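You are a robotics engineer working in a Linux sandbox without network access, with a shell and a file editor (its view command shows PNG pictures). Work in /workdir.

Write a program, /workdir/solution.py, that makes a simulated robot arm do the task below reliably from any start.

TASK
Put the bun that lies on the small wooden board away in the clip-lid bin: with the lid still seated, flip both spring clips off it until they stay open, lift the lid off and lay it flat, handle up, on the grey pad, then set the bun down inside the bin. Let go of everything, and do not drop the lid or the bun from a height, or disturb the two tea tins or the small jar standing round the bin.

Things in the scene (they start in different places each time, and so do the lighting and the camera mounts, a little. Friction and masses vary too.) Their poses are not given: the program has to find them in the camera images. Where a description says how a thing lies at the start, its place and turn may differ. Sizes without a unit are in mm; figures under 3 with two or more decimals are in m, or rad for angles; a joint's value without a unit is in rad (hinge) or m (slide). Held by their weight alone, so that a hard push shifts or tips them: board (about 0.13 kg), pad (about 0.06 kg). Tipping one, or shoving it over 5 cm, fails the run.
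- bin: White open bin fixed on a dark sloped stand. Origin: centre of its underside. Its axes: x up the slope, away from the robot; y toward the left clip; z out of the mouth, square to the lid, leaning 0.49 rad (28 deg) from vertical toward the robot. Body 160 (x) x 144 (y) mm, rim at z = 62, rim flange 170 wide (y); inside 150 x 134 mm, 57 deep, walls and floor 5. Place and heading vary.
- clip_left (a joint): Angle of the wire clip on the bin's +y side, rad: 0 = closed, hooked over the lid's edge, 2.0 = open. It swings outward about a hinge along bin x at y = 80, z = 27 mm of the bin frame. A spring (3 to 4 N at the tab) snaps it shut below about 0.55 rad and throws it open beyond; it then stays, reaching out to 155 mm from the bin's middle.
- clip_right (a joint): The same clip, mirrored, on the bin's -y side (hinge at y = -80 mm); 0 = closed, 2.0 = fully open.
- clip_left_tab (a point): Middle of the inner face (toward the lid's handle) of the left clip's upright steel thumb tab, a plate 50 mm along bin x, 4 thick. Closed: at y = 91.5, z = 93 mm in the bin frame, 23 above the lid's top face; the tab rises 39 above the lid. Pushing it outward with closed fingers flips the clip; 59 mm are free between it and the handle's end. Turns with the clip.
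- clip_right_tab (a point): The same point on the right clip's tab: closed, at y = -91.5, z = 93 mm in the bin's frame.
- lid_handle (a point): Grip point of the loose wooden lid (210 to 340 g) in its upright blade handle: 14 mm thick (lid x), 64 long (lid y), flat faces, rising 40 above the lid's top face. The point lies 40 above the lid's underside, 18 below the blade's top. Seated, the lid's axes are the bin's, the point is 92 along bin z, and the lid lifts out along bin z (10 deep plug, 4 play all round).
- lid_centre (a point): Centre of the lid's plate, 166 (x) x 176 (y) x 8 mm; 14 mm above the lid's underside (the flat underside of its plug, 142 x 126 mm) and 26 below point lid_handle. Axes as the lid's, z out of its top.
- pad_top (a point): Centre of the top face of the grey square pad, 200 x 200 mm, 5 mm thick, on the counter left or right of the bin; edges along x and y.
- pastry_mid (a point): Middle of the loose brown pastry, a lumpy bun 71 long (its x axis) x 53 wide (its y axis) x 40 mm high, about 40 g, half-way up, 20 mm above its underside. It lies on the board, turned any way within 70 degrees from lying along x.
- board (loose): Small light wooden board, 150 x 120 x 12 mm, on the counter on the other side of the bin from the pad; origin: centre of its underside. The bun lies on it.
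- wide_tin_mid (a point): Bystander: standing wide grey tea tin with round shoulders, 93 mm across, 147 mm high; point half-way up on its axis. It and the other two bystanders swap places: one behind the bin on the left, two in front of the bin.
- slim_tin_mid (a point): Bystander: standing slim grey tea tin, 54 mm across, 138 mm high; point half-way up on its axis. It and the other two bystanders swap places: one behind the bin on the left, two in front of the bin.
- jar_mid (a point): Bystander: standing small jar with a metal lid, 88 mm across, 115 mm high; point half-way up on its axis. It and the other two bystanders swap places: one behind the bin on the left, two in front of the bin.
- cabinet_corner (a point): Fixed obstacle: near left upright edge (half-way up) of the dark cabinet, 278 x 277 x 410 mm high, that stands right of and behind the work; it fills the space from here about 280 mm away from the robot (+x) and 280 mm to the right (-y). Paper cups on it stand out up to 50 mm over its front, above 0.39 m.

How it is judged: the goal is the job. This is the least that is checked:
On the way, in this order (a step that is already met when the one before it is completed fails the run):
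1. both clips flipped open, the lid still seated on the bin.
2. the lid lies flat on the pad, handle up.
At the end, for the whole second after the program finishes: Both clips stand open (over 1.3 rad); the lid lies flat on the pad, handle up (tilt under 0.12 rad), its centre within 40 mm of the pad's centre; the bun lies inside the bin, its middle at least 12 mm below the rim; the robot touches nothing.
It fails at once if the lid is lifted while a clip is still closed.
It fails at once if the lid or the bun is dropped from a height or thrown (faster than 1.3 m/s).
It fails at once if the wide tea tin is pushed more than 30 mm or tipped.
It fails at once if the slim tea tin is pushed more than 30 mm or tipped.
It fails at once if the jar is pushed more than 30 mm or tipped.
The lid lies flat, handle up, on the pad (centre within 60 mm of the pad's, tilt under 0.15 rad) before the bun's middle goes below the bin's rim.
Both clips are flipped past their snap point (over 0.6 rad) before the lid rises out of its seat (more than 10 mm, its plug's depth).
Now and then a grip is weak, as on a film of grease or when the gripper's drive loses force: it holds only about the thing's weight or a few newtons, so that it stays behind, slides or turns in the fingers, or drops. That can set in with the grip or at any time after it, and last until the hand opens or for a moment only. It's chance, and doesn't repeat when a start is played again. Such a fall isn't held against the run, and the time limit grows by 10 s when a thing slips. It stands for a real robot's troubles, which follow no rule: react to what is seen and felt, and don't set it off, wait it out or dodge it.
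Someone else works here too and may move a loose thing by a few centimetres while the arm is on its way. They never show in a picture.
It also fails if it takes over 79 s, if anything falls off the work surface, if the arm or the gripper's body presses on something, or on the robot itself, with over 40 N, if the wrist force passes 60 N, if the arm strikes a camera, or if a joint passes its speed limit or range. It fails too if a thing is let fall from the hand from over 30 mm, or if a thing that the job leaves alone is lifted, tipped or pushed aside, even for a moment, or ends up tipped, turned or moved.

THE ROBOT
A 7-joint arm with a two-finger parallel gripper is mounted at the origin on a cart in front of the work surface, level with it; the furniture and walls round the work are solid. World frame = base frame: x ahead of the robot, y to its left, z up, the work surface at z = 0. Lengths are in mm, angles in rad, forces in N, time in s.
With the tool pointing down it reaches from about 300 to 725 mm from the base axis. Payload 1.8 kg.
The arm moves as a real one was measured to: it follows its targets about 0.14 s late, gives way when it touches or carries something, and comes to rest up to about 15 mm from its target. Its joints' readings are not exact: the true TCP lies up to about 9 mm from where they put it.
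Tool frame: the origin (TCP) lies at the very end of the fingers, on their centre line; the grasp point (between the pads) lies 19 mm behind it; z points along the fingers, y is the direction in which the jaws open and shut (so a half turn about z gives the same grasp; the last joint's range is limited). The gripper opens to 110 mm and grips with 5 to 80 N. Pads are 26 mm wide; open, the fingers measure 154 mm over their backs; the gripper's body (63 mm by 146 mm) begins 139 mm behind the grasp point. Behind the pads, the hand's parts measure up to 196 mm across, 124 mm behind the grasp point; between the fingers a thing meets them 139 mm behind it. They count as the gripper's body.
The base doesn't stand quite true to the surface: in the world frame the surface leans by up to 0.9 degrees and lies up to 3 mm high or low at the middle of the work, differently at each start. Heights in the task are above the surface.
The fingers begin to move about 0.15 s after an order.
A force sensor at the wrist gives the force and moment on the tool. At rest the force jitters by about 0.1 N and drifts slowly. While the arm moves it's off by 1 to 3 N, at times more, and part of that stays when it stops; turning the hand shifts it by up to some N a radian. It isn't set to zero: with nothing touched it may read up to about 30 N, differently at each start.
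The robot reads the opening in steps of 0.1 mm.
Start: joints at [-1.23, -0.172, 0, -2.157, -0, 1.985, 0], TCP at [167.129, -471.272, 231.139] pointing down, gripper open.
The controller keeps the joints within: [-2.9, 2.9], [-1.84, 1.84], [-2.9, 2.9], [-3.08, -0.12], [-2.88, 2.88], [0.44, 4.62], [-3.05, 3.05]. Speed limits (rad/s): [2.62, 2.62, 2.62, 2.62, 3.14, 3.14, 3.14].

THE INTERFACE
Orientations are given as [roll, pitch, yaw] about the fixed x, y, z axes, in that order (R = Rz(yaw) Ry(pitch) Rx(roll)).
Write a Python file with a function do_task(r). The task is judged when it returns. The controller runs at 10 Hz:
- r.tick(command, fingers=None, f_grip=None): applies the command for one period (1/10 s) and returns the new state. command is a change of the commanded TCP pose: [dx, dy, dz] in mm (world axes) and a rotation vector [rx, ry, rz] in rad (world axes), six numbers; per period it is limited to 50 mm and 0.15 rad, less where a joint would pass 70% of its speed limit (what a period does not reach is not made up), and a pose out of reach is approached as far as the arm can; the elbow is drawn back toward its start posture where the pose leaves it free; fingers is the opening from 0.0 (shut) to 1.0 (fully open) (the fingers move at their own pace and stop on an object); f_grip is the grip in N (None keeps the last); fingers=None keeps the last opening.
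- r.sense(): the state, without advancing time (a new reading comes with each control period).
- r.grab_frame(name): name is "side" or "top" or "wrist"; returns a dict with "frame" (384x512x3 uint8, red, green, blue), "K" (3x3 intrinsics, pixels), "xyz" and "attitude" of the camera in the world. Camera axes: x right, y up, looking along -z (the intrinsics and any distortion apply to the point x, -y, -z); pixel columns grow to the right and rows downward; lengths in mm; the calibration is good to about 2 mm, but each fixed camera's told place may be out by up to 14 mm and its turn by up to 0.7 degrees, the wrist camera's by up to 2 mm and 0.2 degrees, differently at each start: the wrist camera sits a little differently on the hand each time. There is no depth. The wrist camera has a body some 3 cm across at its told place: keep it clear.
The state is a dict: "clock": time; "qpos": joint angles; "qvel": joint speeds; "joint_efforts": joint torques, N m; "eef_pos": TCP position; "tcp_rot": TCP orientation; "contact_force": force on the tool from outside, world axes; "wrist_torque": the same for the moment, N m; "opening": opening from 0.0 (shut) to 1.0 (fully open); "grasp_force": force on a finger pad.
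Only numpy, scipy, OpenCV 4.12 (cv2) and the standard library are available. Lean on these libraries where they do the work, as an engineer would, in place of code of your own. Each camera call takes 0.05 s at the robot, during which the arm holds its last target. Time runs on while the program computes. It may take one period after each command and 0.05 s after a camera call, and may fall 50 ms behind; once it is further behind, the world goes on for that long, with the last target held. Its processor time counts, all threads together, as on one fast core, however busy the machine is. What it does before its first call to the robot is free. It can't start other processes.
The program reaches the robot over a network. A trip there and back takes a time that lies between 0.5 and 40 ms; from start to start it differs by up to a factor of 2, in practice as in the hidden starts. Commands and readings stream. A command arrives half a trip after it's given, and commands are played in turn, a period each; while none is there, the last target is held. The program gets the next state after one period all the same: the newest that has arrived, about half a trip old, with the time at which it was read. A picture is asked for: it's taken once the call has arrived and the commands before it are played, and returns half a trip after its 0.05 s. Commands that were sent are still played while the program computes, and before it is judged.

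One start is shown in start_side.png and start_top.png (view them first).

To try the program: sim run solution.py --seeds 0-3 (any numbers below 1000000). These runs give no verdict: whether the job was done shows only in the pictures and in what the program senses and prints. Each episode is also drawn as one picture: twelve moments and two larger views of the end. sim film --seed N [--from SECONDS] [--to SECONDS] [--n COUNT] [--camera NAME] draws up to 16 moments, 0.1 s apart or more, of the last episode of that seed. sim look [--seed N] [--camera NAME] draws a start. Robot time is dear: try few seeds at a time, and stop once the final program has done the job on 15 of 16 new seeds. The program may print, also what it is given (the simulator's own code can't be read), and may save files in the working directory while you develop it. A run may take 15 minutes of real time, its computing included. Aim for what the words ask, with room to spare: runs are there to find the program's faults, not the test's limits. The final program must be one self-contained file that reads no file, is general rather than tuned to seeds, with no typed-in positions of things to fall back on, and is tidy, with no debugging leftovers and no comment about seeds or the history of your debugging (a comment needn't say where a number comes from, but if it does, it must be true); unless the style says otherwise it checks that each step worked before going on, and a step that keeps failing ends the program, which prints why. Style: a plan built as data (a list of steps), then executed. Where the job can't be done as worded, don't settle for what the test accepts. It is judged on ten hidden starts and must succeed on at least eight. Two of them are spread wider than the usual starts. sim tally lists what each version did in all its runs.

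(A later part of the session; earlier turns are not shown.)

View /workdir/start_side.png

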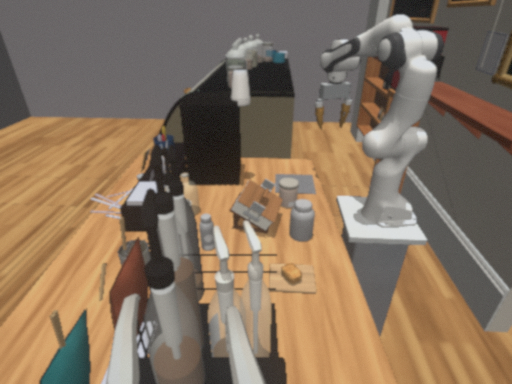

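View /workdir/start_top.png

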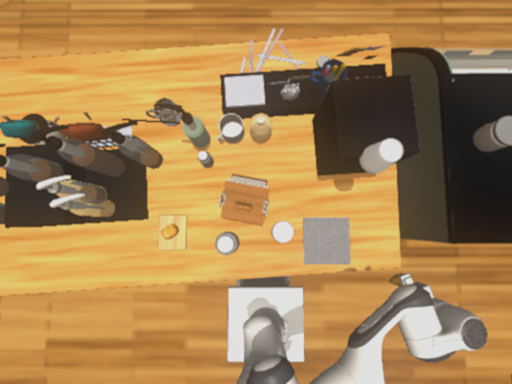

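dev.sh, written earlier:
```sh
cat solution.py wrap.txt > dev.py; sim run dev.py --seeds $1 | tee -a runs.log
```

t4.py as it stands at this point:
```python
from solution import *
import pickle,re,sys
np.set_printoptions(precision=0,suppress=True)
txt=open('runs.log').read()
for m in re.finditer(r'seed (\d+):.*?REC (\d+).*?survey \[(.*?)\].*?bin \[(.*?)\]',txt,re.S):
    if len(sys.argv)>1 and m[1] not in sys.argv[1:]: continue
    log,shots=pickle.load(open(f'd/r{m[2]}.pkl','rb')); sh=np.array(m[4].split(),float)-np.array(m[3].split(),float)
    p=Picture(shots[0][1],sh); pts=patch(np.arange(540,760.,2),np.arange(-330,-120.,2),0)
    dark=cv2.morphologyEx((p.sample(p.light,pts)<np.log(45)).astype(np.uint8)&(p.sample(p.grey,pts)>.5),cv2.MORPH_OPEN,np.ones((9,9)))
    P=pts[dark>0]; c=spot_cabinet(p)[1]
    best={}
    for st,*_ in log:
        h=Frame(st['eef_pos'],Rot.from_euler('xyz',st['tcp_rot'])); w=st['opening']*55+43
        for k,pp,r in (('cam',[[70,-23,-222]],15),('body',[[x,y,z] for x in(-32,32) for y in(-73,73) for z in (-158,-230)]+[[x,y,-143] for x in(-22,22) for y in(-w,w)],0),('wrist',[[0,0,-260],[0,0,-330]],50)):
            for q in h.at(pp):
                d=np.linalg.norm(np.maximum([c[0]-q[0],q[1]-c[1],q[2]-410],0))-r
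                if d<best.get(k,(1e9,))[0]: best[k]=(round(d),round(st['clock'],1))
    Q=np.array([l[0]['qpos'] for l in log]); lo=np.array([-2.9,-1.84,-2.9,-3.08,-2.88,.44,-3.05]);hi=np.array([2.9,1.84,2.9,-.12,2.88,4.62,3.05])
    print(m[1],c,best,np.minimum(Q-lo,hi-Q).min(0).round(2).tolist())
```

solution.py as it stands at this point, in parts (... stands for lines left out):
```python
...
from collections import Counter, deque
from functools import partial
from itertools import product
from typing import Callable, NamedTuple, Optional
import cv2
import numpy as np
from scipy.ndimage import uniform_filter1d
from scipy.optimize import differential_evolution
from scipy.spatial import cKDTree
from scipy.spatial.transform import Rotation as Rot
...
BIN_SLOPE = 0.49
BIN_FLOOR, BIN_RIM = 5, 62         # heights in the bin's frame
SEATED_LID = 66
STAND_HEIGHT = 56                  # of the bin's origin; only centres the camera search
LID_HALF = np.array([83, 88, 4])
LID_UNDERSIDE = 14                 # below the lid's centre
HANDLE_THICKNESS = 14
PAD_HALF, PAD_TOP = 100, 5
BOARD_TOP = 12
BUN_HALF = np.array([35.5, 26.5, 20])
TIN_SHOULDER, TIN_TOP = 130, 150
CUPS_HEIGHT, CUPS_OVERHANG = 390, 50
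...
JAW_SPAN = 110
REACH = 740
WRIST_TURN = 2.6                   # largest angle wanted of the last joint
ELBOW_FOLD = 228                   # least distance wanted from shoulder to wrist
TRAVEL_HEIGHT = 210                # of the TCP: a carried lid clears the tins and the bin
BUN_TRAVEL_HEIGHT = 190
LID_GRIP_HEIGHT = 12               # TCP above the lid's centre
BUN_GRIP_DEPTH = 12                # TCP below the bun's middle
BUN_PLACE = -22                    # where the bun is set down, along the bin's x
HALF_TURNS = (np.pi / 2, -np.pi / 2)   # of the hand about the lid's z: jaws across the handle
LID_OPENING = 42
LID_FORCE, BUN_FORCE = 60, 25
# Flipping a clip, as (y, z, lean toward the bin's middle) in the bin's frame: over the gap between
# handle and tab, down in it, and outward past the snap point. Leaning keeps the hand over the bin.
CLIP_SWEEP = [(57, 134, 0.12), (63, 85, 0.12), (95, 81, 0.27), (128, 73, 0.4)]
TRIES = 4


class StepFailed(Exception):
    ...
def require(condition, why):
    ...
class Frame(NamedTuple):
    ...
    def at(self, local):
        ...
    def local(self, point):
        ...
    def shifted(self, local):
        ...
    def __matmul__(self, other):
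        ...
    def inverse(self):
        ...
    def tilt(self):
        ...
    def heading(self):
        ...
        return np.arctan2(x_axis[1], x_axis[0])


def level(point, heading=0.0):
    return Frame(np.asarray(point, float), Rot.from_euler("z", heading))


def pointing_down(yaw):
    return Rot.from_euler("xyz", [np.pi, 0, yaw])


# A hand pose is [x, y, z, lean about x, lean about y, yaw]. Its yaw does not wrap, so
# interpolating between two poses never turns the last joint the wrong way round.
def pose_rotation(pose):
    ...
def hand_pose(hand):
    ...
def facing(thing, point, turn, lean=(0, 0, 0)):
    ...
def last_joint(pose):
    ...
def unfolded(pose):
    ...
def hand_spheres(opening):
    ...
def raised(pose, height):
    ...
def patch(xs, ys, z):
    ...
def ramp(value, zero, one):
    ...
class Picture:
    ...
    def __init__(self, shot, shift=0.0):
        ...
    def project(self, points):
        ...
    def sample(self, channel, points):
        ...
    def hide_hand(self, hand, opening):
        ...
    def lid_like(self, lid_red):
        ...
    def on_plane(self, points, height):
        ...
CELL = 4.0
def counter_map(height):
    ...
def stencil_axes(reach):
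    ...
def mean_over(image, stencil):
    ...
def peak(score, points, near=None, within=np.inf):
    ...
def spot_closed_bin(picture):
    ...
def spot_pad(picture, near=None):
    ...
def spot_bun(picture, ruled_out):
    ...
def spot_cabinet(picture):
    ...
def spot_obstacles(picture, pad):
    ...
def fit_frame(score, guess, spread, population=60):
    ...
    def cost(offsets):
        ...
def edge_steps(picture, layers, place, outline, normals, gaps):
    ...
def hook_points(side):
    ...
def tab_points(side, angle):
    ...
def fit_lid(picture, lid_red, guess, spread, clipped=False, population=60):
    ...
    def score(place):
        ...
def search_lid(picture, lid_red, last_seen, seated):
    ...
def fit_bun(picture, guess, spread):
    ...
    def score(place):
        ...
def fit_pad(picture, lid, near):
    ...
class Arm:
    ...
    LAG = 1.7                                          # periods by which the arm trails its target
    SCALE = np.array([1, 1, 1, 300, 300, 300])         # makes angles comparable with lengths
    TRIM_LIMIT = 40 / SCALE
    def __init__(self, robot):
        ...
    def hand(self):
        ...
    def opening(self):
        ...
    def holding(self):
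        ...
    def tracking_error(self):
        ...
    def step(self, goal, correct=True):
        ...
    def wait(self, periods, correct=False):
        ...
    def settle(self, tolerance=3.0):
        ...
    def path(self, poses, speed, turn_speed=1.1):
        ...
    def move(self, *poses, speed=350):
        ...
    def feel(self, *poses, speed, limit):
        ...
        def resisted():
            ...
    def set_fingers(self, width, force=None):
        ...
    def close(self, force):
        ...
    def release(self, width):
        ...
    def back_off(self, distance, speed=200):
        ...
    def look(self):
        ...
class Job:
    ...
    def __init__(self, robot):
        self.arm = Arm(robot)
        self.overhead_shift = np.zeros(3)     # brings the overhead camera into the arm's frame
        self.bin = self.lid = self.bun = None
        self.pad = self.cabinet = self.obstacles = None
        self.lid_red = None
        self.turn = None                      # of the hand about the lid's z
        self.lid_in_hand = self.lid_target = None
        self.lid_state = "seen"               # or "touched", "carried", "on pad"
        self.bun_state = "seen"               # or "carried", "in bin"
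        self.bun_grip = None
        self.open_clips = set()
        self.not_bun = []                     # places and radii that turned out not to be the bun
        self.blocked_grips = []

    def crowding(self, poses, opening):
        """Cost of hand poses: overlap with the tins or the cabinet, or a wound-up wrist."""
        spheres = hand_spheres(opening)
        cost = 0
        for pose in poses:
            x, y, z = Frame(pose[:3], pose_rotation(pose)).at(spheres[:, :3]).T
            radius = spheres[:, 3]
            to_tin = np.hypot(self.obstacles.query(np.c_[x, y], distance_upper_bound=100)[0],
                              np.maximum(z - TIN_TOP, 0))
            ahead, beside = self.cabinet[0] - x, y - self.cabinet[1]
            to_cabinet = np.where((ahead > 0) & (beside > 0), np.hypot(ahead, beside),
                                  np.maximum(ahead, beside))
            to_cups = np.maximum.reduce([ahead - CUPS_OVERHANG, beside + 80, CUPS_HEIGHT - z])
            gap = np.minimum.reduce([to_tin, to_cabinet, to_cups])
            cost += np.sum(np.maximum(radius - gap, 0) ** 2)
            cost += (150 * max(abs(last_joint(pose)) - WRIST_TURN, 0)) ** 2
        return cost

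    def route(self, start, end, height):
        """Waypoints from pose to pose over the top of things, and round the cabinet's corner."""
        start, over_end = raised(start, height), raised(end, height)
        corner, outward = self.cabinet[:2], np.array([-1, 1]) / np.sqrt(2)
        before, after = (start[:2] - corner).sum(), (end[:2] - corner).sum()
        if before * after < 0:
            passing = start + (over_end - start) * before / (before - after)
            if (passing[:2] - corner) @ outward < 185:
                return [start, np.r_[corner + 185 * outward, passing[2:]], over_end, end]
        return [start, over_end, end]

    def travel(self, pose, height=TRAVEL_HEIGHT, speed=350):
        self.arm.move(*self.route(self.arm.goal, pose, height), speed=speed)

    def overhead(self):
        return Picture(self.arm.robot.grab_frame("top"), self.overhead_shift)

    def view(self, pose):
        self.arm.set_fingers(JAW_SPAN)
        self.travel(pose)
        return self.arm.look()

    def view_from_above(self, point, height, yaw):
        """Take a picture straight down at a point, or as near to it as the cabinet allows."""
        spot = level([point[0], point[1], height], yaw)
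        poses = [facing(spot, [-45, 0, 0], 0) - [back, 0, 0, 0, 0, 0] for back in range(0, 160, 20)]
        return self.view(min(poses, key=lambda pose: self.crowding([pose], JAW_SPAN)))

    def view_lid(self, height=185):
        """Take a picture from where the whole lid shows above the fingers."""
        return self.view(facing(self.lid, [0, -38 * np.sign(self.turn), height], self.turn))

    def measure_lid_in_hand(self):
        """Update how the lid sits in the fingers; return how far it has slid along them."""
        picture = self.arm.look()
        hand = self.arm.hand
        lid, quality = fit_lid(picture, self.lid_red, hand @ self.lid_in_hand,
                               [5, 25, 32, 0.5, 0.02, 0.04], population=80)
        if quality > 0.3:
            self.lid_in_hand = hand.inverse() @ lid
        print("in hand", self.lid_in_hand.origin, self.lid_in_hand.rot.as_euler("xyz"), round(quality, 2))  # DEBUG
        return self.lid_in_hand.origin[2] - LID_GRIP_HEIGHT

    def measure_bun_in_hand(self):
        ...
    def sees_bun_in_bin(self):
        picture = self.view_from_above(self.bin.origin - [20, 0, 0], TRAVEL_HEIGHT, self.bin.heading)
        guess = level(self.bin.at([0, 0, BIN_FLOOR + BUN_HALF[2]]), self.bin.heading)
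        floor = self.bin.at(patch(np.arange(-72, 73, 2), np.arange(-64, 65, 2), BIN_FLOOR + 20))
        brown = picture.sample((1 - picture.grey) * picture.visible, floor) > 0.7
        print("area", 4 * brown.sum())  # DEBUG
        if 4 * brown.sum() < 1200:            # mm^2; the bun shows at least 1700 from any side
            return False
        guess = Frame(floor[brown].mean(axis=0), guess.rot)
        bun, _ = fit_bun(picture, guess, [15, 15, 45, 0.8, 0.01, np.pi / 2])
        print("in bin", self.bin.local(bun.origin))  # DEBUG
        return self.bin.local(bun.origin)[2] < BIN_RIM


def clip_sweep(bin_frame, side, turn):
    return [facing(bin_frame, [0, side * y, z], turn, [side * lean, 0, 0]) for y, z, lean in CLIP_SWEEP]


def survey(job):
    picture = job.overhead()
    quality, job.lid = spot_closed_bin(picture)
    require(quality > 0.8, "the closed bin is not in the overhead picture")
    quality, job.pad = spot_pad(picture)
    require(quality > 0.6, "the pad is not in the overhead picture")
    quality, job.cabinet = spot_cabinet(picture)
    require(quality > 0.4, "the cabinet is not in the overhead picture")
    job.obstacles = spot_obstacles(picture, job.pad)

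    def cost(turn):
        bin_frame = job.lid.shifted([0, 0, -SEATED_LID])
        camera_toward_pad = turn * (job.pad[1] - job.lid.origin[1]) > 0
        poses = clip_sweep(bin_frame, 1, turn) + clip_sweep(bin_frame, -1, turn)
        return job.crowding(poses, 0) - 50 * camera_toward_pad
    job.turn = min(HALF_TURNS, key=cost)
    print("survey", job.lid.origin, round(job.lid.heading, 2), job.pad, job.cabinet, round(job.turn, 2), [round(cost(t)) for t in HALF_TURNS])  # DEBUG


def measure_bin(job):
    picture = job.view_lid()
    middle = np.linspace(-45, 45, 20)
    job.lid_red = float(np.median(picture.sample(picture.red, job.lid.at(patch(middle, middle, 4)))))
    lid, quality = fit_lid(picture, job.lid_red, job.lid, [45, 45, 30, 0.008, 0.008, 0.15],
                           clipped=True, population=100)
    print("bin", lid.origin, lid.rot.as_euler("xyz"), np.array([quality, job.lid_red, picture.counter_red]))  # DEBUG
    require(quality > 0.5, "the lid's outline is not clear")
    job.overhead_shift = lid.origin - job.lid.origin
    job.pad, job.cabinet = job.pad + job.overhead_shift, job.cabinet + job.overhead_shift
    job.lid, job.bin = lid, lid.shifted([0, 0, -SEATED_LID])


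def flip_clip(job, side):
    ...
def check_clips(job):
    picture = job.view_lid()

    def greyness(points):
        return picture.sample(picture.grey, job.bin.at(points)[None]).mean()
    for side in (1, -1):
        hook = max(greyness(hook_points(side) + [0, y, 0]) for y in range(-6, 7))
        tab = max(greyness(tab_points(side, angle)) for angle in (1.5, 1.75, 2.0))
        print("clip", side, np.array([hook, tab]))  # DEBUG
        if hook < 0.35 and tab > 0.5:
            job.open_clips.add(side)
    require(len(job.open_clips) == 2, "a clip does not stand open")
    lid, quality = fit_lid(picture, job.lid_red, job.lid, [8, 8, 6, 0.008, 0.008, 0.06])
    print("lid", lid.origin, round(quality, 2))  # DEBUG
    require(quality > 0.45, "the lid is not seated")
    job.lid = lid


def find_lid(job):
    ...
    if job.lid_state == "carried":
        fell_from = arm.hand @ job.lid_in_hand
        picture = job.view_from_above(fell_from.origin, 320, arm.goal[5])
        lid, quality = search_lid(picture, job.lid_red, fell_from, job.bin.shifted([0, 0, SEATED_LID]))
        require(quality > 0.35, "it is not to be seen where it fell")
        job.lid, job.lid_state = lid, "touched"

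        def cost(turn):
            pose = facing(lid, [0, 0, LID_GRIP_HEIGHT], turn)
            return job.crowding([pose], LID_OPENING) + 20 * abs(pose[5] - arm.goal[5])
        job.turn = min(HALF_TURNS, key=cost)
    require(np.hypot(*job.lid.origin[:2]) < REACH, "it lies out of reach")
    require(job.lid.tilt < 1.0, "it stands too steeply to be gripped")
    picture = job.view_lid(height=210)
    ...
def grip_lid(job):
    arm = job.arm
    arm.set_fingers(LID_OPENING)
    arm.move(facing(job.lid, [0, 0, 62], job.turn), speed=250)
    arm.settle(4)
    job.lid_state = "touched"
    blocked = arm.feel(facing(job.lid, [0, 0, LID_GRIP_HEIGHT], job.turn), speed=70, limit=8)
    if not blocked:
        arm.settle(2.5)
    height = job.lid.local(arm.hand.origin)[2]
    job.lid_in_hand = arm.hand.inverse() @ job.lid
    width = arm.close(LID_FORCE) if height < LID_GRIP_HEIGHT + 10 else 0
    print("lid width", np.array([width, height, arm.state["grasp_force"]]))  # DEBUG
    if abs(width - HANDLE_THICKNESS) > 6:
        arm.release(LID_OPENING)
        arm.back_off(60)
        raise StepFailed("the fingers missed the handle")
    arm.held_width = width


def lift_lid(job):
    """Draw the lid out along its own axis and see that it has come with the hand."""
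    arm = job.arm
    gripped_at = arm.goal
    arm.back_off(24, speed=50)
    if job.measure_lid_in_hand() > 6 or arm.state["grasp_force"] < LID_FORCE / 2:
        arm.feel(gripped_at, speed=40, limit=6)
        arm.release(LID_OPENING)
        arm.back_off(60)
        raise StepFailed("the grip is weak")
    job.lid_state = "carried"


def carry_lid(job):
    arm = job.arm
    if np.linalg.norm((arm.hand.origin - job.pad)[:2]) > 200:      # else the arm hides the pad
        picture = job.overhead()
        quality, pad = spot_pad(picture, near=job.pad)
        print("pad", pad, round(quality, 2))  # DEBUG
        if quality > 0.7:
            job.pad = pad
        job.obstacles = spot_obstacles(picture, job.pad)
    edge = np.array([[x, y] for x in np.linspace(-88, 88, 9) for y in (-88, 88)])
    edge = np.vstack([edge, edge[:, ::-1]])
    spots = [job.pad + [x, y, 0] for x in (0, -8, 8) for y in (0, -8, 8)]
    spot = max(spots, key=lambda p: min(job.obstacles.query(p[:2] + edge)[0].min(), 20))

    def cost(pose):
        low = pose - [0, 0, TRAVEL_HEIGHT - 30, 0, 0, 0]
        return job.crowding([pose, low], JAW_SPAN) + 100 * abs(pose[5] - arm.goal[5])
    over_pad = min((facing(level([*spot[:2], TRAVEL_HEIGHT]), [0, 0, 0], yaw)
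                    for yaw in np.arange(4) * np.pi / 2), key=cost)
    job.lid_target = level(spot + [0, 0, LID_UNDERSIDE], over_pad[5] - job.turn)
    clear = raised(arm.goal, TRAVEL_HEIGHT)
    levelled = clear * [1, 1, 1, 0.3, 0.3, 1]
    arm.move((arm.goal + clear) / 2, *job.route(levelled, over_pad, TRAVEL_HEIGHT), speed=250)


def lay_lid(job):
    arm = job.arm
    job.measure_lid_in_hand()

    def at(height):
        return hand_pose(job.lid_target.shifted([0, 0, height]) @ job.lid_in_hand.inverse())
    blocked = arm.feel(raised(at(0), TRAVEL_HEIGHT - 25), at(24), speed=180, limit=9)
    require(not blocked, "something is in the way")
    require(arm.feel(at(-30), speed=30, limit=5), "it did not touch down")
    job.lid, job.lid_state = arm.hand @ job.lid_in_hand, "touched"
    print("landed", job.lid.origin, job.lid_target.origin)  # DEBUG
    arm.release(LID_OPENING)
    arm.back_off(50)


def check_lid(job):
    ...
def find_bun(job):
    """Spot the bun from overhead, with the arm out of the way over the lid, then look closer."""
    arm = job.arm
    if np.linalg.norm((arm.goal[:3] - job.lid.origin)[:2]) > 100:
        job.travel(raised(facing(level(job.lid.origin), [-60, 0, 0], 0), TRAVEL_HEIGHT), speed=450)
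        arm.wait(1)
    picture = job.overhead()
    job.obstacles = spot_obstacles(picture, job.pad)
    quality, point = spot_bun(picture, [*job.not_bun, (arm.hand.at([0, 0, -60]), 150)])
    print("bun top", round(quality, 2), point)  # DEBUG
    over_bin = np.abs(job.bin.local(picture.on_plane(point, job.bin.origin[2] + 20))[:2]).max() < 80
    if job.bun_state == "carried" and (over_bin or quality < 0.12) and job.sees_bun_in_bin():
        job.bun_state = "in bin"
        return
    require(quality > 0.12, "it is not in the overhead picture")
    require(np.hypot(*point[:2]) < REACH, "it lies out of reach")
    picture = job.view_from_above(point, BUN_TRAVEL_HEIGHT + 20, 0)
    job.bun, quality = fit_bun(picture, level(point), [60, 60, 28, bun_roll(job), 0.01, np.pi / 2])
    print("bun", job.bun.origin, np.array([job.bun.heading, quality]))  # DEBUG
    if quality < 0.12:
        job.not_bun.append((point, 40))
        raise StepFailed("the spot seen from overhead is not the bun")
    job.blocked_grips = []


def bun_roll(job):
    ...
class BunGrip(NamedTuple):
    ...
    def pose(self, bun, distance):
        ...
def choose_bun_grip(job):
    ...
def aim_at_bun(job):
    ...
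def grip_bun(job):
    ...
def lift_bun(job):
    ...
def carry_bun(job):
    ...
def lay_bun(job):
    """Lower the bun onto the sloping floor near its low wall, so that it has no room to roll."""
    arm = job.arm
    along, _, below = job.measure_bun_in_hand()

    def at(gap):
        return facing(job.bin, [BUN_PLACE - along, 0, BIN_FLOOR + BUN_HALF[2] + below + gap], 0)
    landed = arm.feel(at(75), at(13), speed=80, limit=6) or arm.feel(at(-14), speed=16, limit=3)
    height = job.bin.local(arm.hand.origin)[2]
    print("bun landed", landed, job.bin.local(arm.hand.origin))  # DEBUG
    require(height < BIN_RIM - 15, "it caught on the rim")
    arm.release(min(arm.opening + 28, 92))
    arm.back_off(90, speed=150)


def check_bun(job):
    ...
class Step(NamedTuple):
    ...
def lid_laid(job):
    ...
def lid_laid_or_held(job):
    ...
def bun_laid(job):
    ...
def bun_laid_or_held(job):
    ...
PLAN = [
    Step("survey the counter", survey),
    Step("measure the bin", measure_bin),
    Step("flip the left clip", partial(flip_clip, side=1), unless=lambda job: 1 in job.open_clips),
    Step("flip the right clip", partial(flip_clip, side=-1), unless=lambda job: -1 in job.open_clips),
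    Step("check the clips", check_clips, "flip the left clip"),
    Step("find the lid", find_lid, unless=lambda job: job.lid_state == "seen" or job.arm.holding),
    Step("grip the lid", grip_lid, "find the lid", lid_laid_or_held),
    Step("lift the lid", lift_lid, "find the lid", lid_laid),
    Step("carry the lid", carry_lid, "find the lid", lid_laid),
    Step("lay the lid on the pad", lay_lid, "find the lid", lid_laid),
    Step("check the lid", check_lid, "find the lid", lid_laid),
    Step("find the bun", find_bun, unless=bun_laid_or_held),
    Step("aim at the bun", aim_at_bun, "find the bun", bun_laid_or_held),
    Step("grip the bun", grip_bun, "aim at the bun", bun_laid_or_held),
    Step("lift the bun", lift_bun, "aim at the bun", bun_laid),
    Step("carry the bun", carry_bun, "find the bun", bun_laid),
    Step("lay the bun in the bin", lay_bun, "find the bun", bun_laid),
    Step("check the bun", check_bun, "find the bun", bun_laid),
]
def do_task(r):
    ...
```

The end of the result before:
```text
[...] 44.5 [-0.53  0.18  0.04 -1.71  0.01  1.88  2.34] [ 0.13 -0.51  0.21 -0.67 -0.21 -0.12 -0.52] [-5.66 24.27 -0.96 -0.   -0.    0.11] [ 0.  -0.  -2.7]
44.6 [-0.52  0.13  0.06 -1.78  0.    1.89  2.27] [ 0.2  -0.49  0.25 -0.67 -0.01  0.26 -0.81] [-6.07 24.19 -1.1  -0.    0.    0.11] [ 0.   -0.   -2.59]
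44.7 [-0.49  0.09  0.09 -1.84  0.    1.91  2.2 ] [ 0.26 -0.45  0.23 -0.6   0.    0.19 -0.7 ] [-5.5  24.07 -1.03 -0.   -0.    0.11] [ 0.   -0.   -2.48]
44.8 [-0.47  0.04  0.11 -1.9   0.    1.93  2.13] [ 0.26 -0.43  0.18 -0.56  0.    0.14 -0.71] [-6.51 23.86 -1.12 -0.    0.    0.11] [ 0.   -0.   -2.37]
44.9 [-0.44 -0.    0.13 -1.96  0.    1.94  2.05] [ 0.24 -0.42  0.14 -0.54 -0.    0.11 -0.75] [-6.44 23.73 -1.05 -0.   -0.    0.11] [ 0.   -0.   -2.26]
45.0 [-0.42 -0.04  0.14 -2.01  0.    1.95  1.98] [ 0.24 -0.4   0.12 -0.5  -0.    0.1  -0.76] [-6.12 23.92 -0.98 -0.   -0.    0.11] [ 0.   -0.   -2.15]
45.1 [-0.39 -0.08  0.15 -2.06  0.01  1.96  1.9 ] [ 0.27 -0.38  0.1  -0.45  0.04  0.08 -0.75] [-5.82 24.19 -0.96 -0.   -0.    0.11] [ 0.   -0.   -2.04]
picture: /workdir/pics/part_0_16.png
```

```bash
cd /workdir; cat > edit4.py <<'E'
s=open('solution.py').read()
def rep(a,b,new):
    global s
    i=s.index(a); j=s.index(b,i); s=s[:i]+new+s[j:]
def sub(a,b):
    global s
    assert a in s,a
    s=s.replace(a,b)
sub("LID_FORCE, BUN_FORCE = 60, 25\n","LID_FORCE = 60\nLIGHT_FORCE = 12                   # a thing held so lightly slides before it is pressed down hard\n")
s=s.replace("BUN_FORCE","LIGHT_FORCE")
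sub("        self.pad = self.cabinet = self.obstacles = None\n","        self.pad = self.cabinet = None\n        self.obstacles = cKDTree(np.empty((0, 2)))\n")
sub("    job.obstacles = spot_obstacles(picture, job.pad)\n\n    def cost(turn):","\n    def cost(turn):")
sub("beside + 80","beside + 70")
rep("    def route(","    def travel(","""    def route(self, start, end, height):
        \"\"\"Waypoints from pose to pose over the top of things, clear of the cabinet and its cups.\"\"\"
        def drawn_back(pose):
            in_front = pose[1] < self.cabinet[1] and np.abs(end - start)[3:].max() > 0.3
            return np.r_[min(pose[0], self.cabinet[0] - 175), pose[1:]] if in_front else pose
        over_start, over_end = raised(start, height), raised(end, height)
        first, last = drawn_back(over_start), drawn_back(over_end)
        corner, outward = self.cabinet[:2], np.array([-1, 1]) / np.sqrt(2)
        before, after = (first[:2] - corner).sum(), (last[:2] - corner).sum()
        detour = []
        if before * after < 0:
            passing = first + (last - first) * before / (before - after)
            if (passing[:2] - corner) @ outward < 185:
                detour = [np.r_[corner + 185 * outward, passing[2:]]]
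        return [over_start, first, *detour, last, over_end, end]

""")
rep("    def view(self","    def measure_lid_in_hand","""    def view_from_above(self, point, height, yaw):
        \"\"\"Take a picture straight down at a point, or as near to it as the cabinet allows.\"\"\"
        spot = level([point[0], point[1], height], yaw)
        poses = [facing(spot, [-45, 0, 0], 0) - [back, 0, 0, 0, 0, 0] for back in range(0, 160, 20)]
        self.arm.set_fingers(JAW_SPAN)
        self.travel(min(poses, key=lambda pose: self.crowding([pose], JAW_SPAN)))
        return self.arm.look()

    def view_lid(self, height):
        \"\"\"Take a picture that shows the whole lid above the fingers, aslant if room is short.\"\"\"
        poses = [facing(leant_back(self.lid, lean), [0, -38 * np.sign(self.turn), height], self.turn)
                 for lean in LEANS_BACK]
        self.arm.set_fingers(JAW_SPAN)
        self.arm.move(min(poses, key=lambda pose: self.crowding([pose], JAW_SPAN)))
        return self.arm.look()

""")
s=s.replace("job.view_lid()","job.view_lid(height=185)")
sub("def pointing_down","""def leant_back(frame, angle):
    \"\"\"The frame with its z tipped toward the robot.\"\"\"
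    return Frame(frame.origin, Rot.from_euler("y", -angle) * frame.rot)


def pointing_down""")
sub("LID_OPENING = 42\n","LEANS_BACK = (0, 0.08, 0.16, 0.24)     # ways of getting the hand clear of the cabinet\nLID_OPENING = 42\n")
rep("        guess = level(self.bin.at","\n\ndef clip_sweep","""        floor = patch(np.arange(-72, 73, 2), np.arange(-64, 65, 2), BIN_FLOOR + BUN_HALF[2])
        brown = floor[picture.sample((1 - picture.grey) * picture.visible, self.bin.at(floor)) > 0.7]
        print("area", 4 * len(brown), brown.mean(axis=0) if len(brown) else "")  # DEBUG
        whole = 4 * len(brown) > 1400         # mm^2; the bun shows at least 1700 from any side
        return whole and np.all(np.abs(brown.mean(axis=0)[:2]) < [62, 54])
""")
rep("    if job.measure_lid_in_hand() > 6","        arm.release(LID_OPENING)","""    slide = job.measure_lid_in_hand()
    if slide > 6 or arm.state["grasp_force"] < LID_FORCE / 2:
        if slide < 20:
            arm.set_fingers(0, LIGHT_FORCE)
            arm.feel(gripped_at + (arm.goal - gripped_at) * max(slide, 0) / 24, speed=40, limit=6)
""")
rep("    edge = np.array","def lay_lid","""    rim = np.array([[x, y] for x in np.linspace(-88, 88, 9) for y in (-88, 88)])
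    rim = np.vstack([rim, rim[:, ::-1]])

    def spot_cost(spot):
        tight = max(20 - job.obstacles.query(spot[:2] + rim)[0].min(), 0)
        beyond = max(spot[0] - (job.cabinet[0] - CUPS_OVERHANG - 80), 0)
        return tight + beyond + 0.1 * np.linalg.norm(spot - job.pad)
    spot = min((job.pad + [x, y, 0] for x in (0, 8, -8, -15) for y in (0, 8, -8)), key=spot_cost)

    def pose_cost(pose):
        return (job.crowding([pose], HANDLE_THICKNESS) + 300 * abs(pose[5] - arm.goal[5])
                + 200 * abs(pose[4]))
    over_pad = min((facing(leant_back(level([*spot[:2], TRAVEL_HEIGHT]), lean), [0, 0, 0], yaw)
                    for yaw in np.arange(4) * np.pi / 2 for lean in LEANS_BACK), key=pose_cost)
    print("over pad", over_pad)  # DEBUG
    job.lid_target = level(spot + [0, 0, LID_UNDERSIDE], over_pad[5] - job.turn)
    clear = raised(arm.goal, TRAVEL_HEIGHT)
    levelled = np.r_[clear[:3], 0.3 * clear[3:5] + 0.7 * over_pad[3:5], clear[5]]
    arm.move((arm.goal + clear) / 2, *job.route(levelled, over_pad, TRAVEL_HEIGHT), speed=250)


""")
sub("arm.feel(raised(at(0), TRAVEL_HEIGHT - 25), at(24),","arm.feel(np.r_[at(0)[:2], arm.goal[2] - 25, arm.goal[3:]], at(24),")
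sub("job.lid.origin)[:2]) > 100:","job.lid.origin)[:2]) > 150:")
sub("""    if job.measure_bun_in_hand()[2] > 0 or arm.state["grasp_force"] < LIGHT_FORCE / 2:""","""    if job.measure_bun_in_hand()[2] > -4 or arm.state["grasp_force"] < LIGHT_FORCE / 2:""")
sub("at(13), speed=80","at(14), speed=80")
open('solution.py','w').write(s)
t=open('t4.py').read()
t=t.replace("                if d<best","                d=min(d,np.linalg.norm([max(np.hypot(q[0]-c[0]+10,q[1]-c[1]+116)-38,0),max(390-q[2],0)])-r)\n                if d<best").replace("for x in(-32,32) for y in(-73,73) for z in (-158,-230)","for x in(-32,0,32) for y in(-73,-36,0,36,73) for z in (-158,-200,-240)")
t=t.replace("for m in re.finditer(r'seed (\\d+):.*?REC (\\d+).*?survey \\[(.*?)\\].*?bin \\[(.*?)\\]',txt,re.S):\n    if len(sys.argv)>1 and m[1] not in sys.argv[1:]: continue","for m in list(re.finditer(r'seed (\\d+):.*?REC (\\d+).*?survey \\[(.*?)\\].*?bin \\[(.*?)\\]',txt,re.S))[-int(sys.argv[1]):]:")
open('t4.py','w').write(t)
E
python3 edit4.py; python3 t4.py 4; sh dev.sh 16,24,35,38; python3 t4.py 4
```

```text
1 [ 636. -224.    0.] {'cam': (40, 11.7), 'body': (59, 13.3), 'wrist': (87, 11.7)} [1.67, 1.27, 2.3, 0.53, 1.99, 1.47, 1.0]
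16 [ 636. -228.    0.] {'cam': (0, 35.4), 'body': (0, 44.5), 'wrist': (-10, 43.9)} [1.67, 1.2, 2.57, 0.46, 1.85, 1.41, 0.48]
24 [ 636. -228.    0.] {'cam': (151, 21.0), 'body': (131, 21.2), 'wrist': (167, 21.2)} [1.57, 0.72, 1.6, 0.15, 1.8, 1.36, 1.35]
42 [ 640. -236.    0.] {'cam': (198, 40.5), 'body': (156, 45.4), 'wrist': (180, 45.3)} [1.67, 0.77, 1.96, 0.15, 1.67, 1.39, 0.66]
seed 16: ran (47.89 s, 0.57 s of it while the program computed)
  peaks (forces smoothed over 0.04 s; joint_speed as a share of its limit): {'wrist_N': 6.35, 'joint_speed': 0.59}; upsets: ['pad was moved 20 mm at 22.1 s']
  printed:
    REC 6469766511
    [0.0 survey the counter] survey [632.    -8.   114.23] -0.14 [ 488. -356.    5.] [ 628. -240.    0.] 1.57 [0, 350]
    [0.0 measure the bin] bin [637.89   6.34 120.19] [-0.01 -0.49 -0.12] [1.09 0.13 0.  ]
    [3.5 flip the left clip] [9.0 flip the right clip] [14.8 check the clips] clip 1 [0.   0.65]
    clip -1 [0.02 0.96]
    lid [637.35   6.98 119.99] 0.93
    [15.9 grip the lid] lid width [11.78 11.37 60.  ]
    [19.0 lift the lid] in hand [-1.16  0.37 12.91] [3.14 0.   1.57] 0.59
    [20.2 carry the lid] pad [ 492. -344.    5.] 0.94
    over pad [ 492.   -344.    210.     -0.     -0.      1.57]
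    [22.8 lay the lid on the pad] in hand [-0.75 -0.56 10.3 ] [3.12 0.02 1.57] 0.55
    landed [ 494.51 -342.59   32.6 ] [ 492. -344.   19.]
    [27.1 check the lid] lid [ 496.16 -344.02   27.26] [0.01 0.   1.05]
    pad [ 522.   -350.     13.26] [ 492. -344.    5.] 0.21
    [28.2 find the bun] bun top 0.57 [440. 344.  32.]
    bun [444.6  348.56  35.01] [-1.45  0.45]
    [31.3 aim at the bun] grip [ 0.    0.    0.    0.   84.   43.55]
    bun [444.27 349.19  38.26] [-1.5   0.47]
    [34.6 grip the bun] bun width [49.31 12.  ] [444.7  349.69  26.14]
    [36.6 lift the bun] bun in hand [  1.85  -0.13 -14.26] 0.3
    [37.6 carry the bun] [40.0 lay the bun in the bin] bun in hand [ -0.36   1.66 -11.63] 0.22
    bun landed True [-20.25  -1.23  12.96]
    [45.1 check the bun] area 3444 [-36.08  -4.98  25.  ]
    Done: the clips are open, the lid is on the pad and the bun is in the bin.
    Fmax 9.0 at 43.3 max|q7| 2.3087615257234133
seed 24: ran (45.37 s, 0.45 s of it while the program computed)
  peaks (forces smoothed over 0.04 s; joint_speed as a share of its limit): {'wrist_N': 19.06, 'joint_speed': 0.68}; upsets: ['pad was moved 35 mm at 11.8 s']
  printed:
    REC 6469606039
    [0.0 survey the counter] survey [496.   -64.   114.23] 0.0 [ 356. -344.    5.] [ 624. -208.    0.] -1.57 [0, -50]
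    [0.0 measure the bin] bin [511.01 -83.69 114.3 ] [-0.01 -0.49  0.  ] [ 1.1   0.09 -0.  ]
    [2.5 flip the left clip] [8.0 flip the right clip] [13.7 check the clips] clip 1 [0.   0.92]
    clip -1 [0.   0.94]
    lid [511.51 -83.89 114.57] 0.99
    [15.0 grip the lid] lid width [12.01 11.36 59.94]
    [18.3 lift the lid] in hand [-0.16 -0.9  12.6 ] [-3.12  0.01 -1.58] 0.62
    [19.5 carry the lid] pad [ 340. -380.    5.] 0.98
    over pad [ 340.   -380.    210.      0.      0.     -1.57]
    [21.8 lay the lid on the pad] in hand [-0.36 -0.9  12.83] [ 3.12  0.02 -1.57] 0.62
    landed [ 341.62 -381.95   15.2 ] [ 340. -380.   19.]
    [26.5 check the lid] lid [ 343.74 -382.9    15.17] [ 0.04 -0.    1.07]
    pad [ 344.   -386.      1.17] [ 340. -380.    5.] 0.14
    [27.7 find the bun] bun top 0.56 [392. 256.  32.]
    bun [389.85 263.77  35.81] [-0.02  0.52]
    [30.4 aim at the bun] grip [ 0.    0.    0.    0.   84.    0.54]
    bun [389.88 263.68  39.96] [-0.07  0.51]
    [32.5 grip the bun] bun width [49.19 11.93] [390.29 264.11  27.32]
    [34.5 lift the bun] bun in hand [  0.95  -2.61 -13.06] 0.32
    [35.5 carry the bun] [37.8 lay the bun in the bin] bun in hand [  0.32  -3.31 -14.87] 0.33
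    bun landed True [-22.46   3.23  11.67]
    [42.6 check the bun] area 3480 [-34.44   3.87  25.  ]
    Done: the clips are open, the lid is on the pad and the bun is in the bin.
    Fmax 19.0 at 41.0 max|q7| 1.6959173919985568
seed 35: ran (48.13 s, 0.91 s of it while the program computed)
  peaks (forces smoothed over 0.04 s; joint_speed as a share of its limit): {'wrist_N': 5.72, 'joint_speed': 0.52}; upsets: ['pad was moved 22 mm at 7.0 s']
  printed:
    REC 6469479993
    [0.0 survey the counter] survey [612.    64.   114.23] 0.35 [484. 436.   5.] [ 644. -232.    0.] -1.57 [3892, 0]
    [0.0 measure the bin] bin [612.18  65.23 114.93] [ 0.   -0.49  0.36] [1.11 0.13 0.02]
    [3.0 flip the left clip] [8.3 flip the right clip] [14.0 check the clips] clip 1 [0.  0.9]
    clip -1 [0.   0.96]
    lid [612.23  65.71 115.34] 1.0
    [15.3 grip the lid] lid width [11.78 10.31 59.99]
    [18.7 lift the lid] in hand [-3.1   0.47 13.26] [ 3.1   0.01 -1.58] 0.62
    [19.9 carry the lid] pad [488. 416.   5.] 0.9
    over pad [488.   416.   210.     0.     0.    -1.57]
    [22.4 lay the lid on the pad] in hand [-3.77  2.06 11.57] [ 3.14  0.02 -1.57] 0.62
    landed [489.76 417.32  25.29] [488. 416.  19.]
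    [27.0 check the lid] lid [492.6  417.08  21.09] [0.07 0.   0.96]
    pad [494.   420.     7.09] [488. 416.   5.] 0.15
    [28.2 find the bun] bun top 0.49 [ 480. -216.   32.]
    bun [ 486.7  -223.41   33.77] [1.45 0.53]
    [31.1 aim at the bun] grip [ 0.    0.    0.    0.   84.   43.37]
    bun [ 486.54 -222.76   34.36] [1.47 0.51]
    [34.4 grip the bun] bun width [48.96 12.  ] [ 487.47 -222.42   22.01]
    [36.5 lift the bun] bun in hand [ 0.12  0.07 -9.76] 0.28
    [37.5 carry the bun] [39.8 lay the bun in the bin] bun in hand [ -0.53   0.64 -11.54] 0.33
    bun landed True [-19.38  -1.74   6.92]
    [45.3 check the bun] area 3520 [-36.23  -3.65  25.  ]
    Done: the clips are open, the lid is on the pad and the bun is in the bin.
    Fmax 6.0 at 25.7 max|q7| 2.317524351730626
seed 38: ran (48.32 s, 0.9 s of it while the program computed)
  peaks (forces smoothed over 0.04 s; joint_speed as a share of its limit): {'wrist_N': 6.37, 'joint_speed': 0.49}; upsets: ['pad was moved 34 mm at 8.1 s']
  printed:
    REC 6469491400
    [0.0 survey the counter] survey [596.    84.   114.23] 0.07 [448. 444.   5.] [ 652. -220.    0.] 1.57 [-50, 0]
    [0.0 measure the bin] bin [587.19  77.95 116.78] [-0.02 -0.49  0.11] [ 1.08  0.12 -0.01]
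    [3.9 flip the left clip] [9.4 flip the right clip] [15.1 check the clips] clip 1 [0.   0.61]
    clip -1 [0.06 0.92]
    lid [587.34  78.8  116.05] 1.02
    [16.2 grip the lid] lid width [11.89 11.04 59.89]
    [19.5 lift the lid] in hand [-0.06  1.78 11.39] [-3.13 -0.01  1.57] 0.64
    [20.7 carry the lid] pad [444. 404.   5.] 0.96
    over pad [444.   404.   210.    -0.    -0.     1.57]
    [23.1 lay the lid on the pad] in hand [ 0.48  0.84 10.04] [-3.11 -0.02  1.57] 0.66
    landed [445.22 403.42  18.65] [444. 404.  19.]
    [27.6 check the lid] lid [445.75 404.1   14.91] [ 0.02 -0.    1.04]
    pad [444.   408.     0.91] [444. 404.   5.] 0.15
    [28.8 find the bun] bun top 0.51 [ 396. -204.   32.]
    bun [ 401.99 -214.69   36.52] [-1.41  0.52]
    [31.3 aim at the bun] grip [ 0.    0.    0.    0.   84.   42.18]
    bun [ 400.36 -213.27   36.01] [-1.44  0.48]
    [34.6 grip the bun] bun width [49.19 11.97] [ 400.96 -213.45   23.69]
    [36.7 lift the bun] bun in hand [  0.38   1.1  -11.56] 0.28
    [37.7 carry the bun] [40.4 lay the bun in the bin] bun in hand [ -1.96   2.56 -10.55] 0.23
    bun landed True [-18.27   0.15  13.82]
    [45.5 check the bun] area 3412 [-37.9    0.68  25.  ]
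    Done: the clips are open, the lid is on the pad and the bun is in the bin.
    Fmax 7.0 at 43.7 max|q7| 2.4771558754096588
seed 16 drawn, picture: /workdir/pics/film_21_16.png
seed 24 drawn, picture: /workdir/pics/film_21_24.png
seed 35 drawn, picture: /workdir/pics/film_21_35.png
seed 38 drawn, picture: /workdir/pics/film_21_38.png
4 run
16 [ 636. -228.    0.] {'cam': (116, 23.9), 'body': (19, 23.2), 'wrist': (36, 26.9)} [1.67, 1.2, 2.08, 0.46, 1.83, 1.51, 0.74]
24 [ 636. -228.    0.] {'cam': (151, 20.9), 'body': (131, 21.1), 'wrist': (167, 21.1)} [1.56, 0.72, 1.63, 0.15, 1.79, 1.36, 1.35]
35 [ 644. -232.    0.] {'cam': (137, 31.4), 'body': (68, 33.4), 'wrist': (101, 33.5)} [1.67, 1.1, 2.32, 0.47, 1.83, 1.4, 0.73]
38 [ 644. -228.    0.] {'cam': (151, 33.6), 'body': (147, 33.6), 'wrist': (173, 33.6)} [1.67, 1.09, 2.54, 0.37, 1.75, 1.46, 0.57]
```

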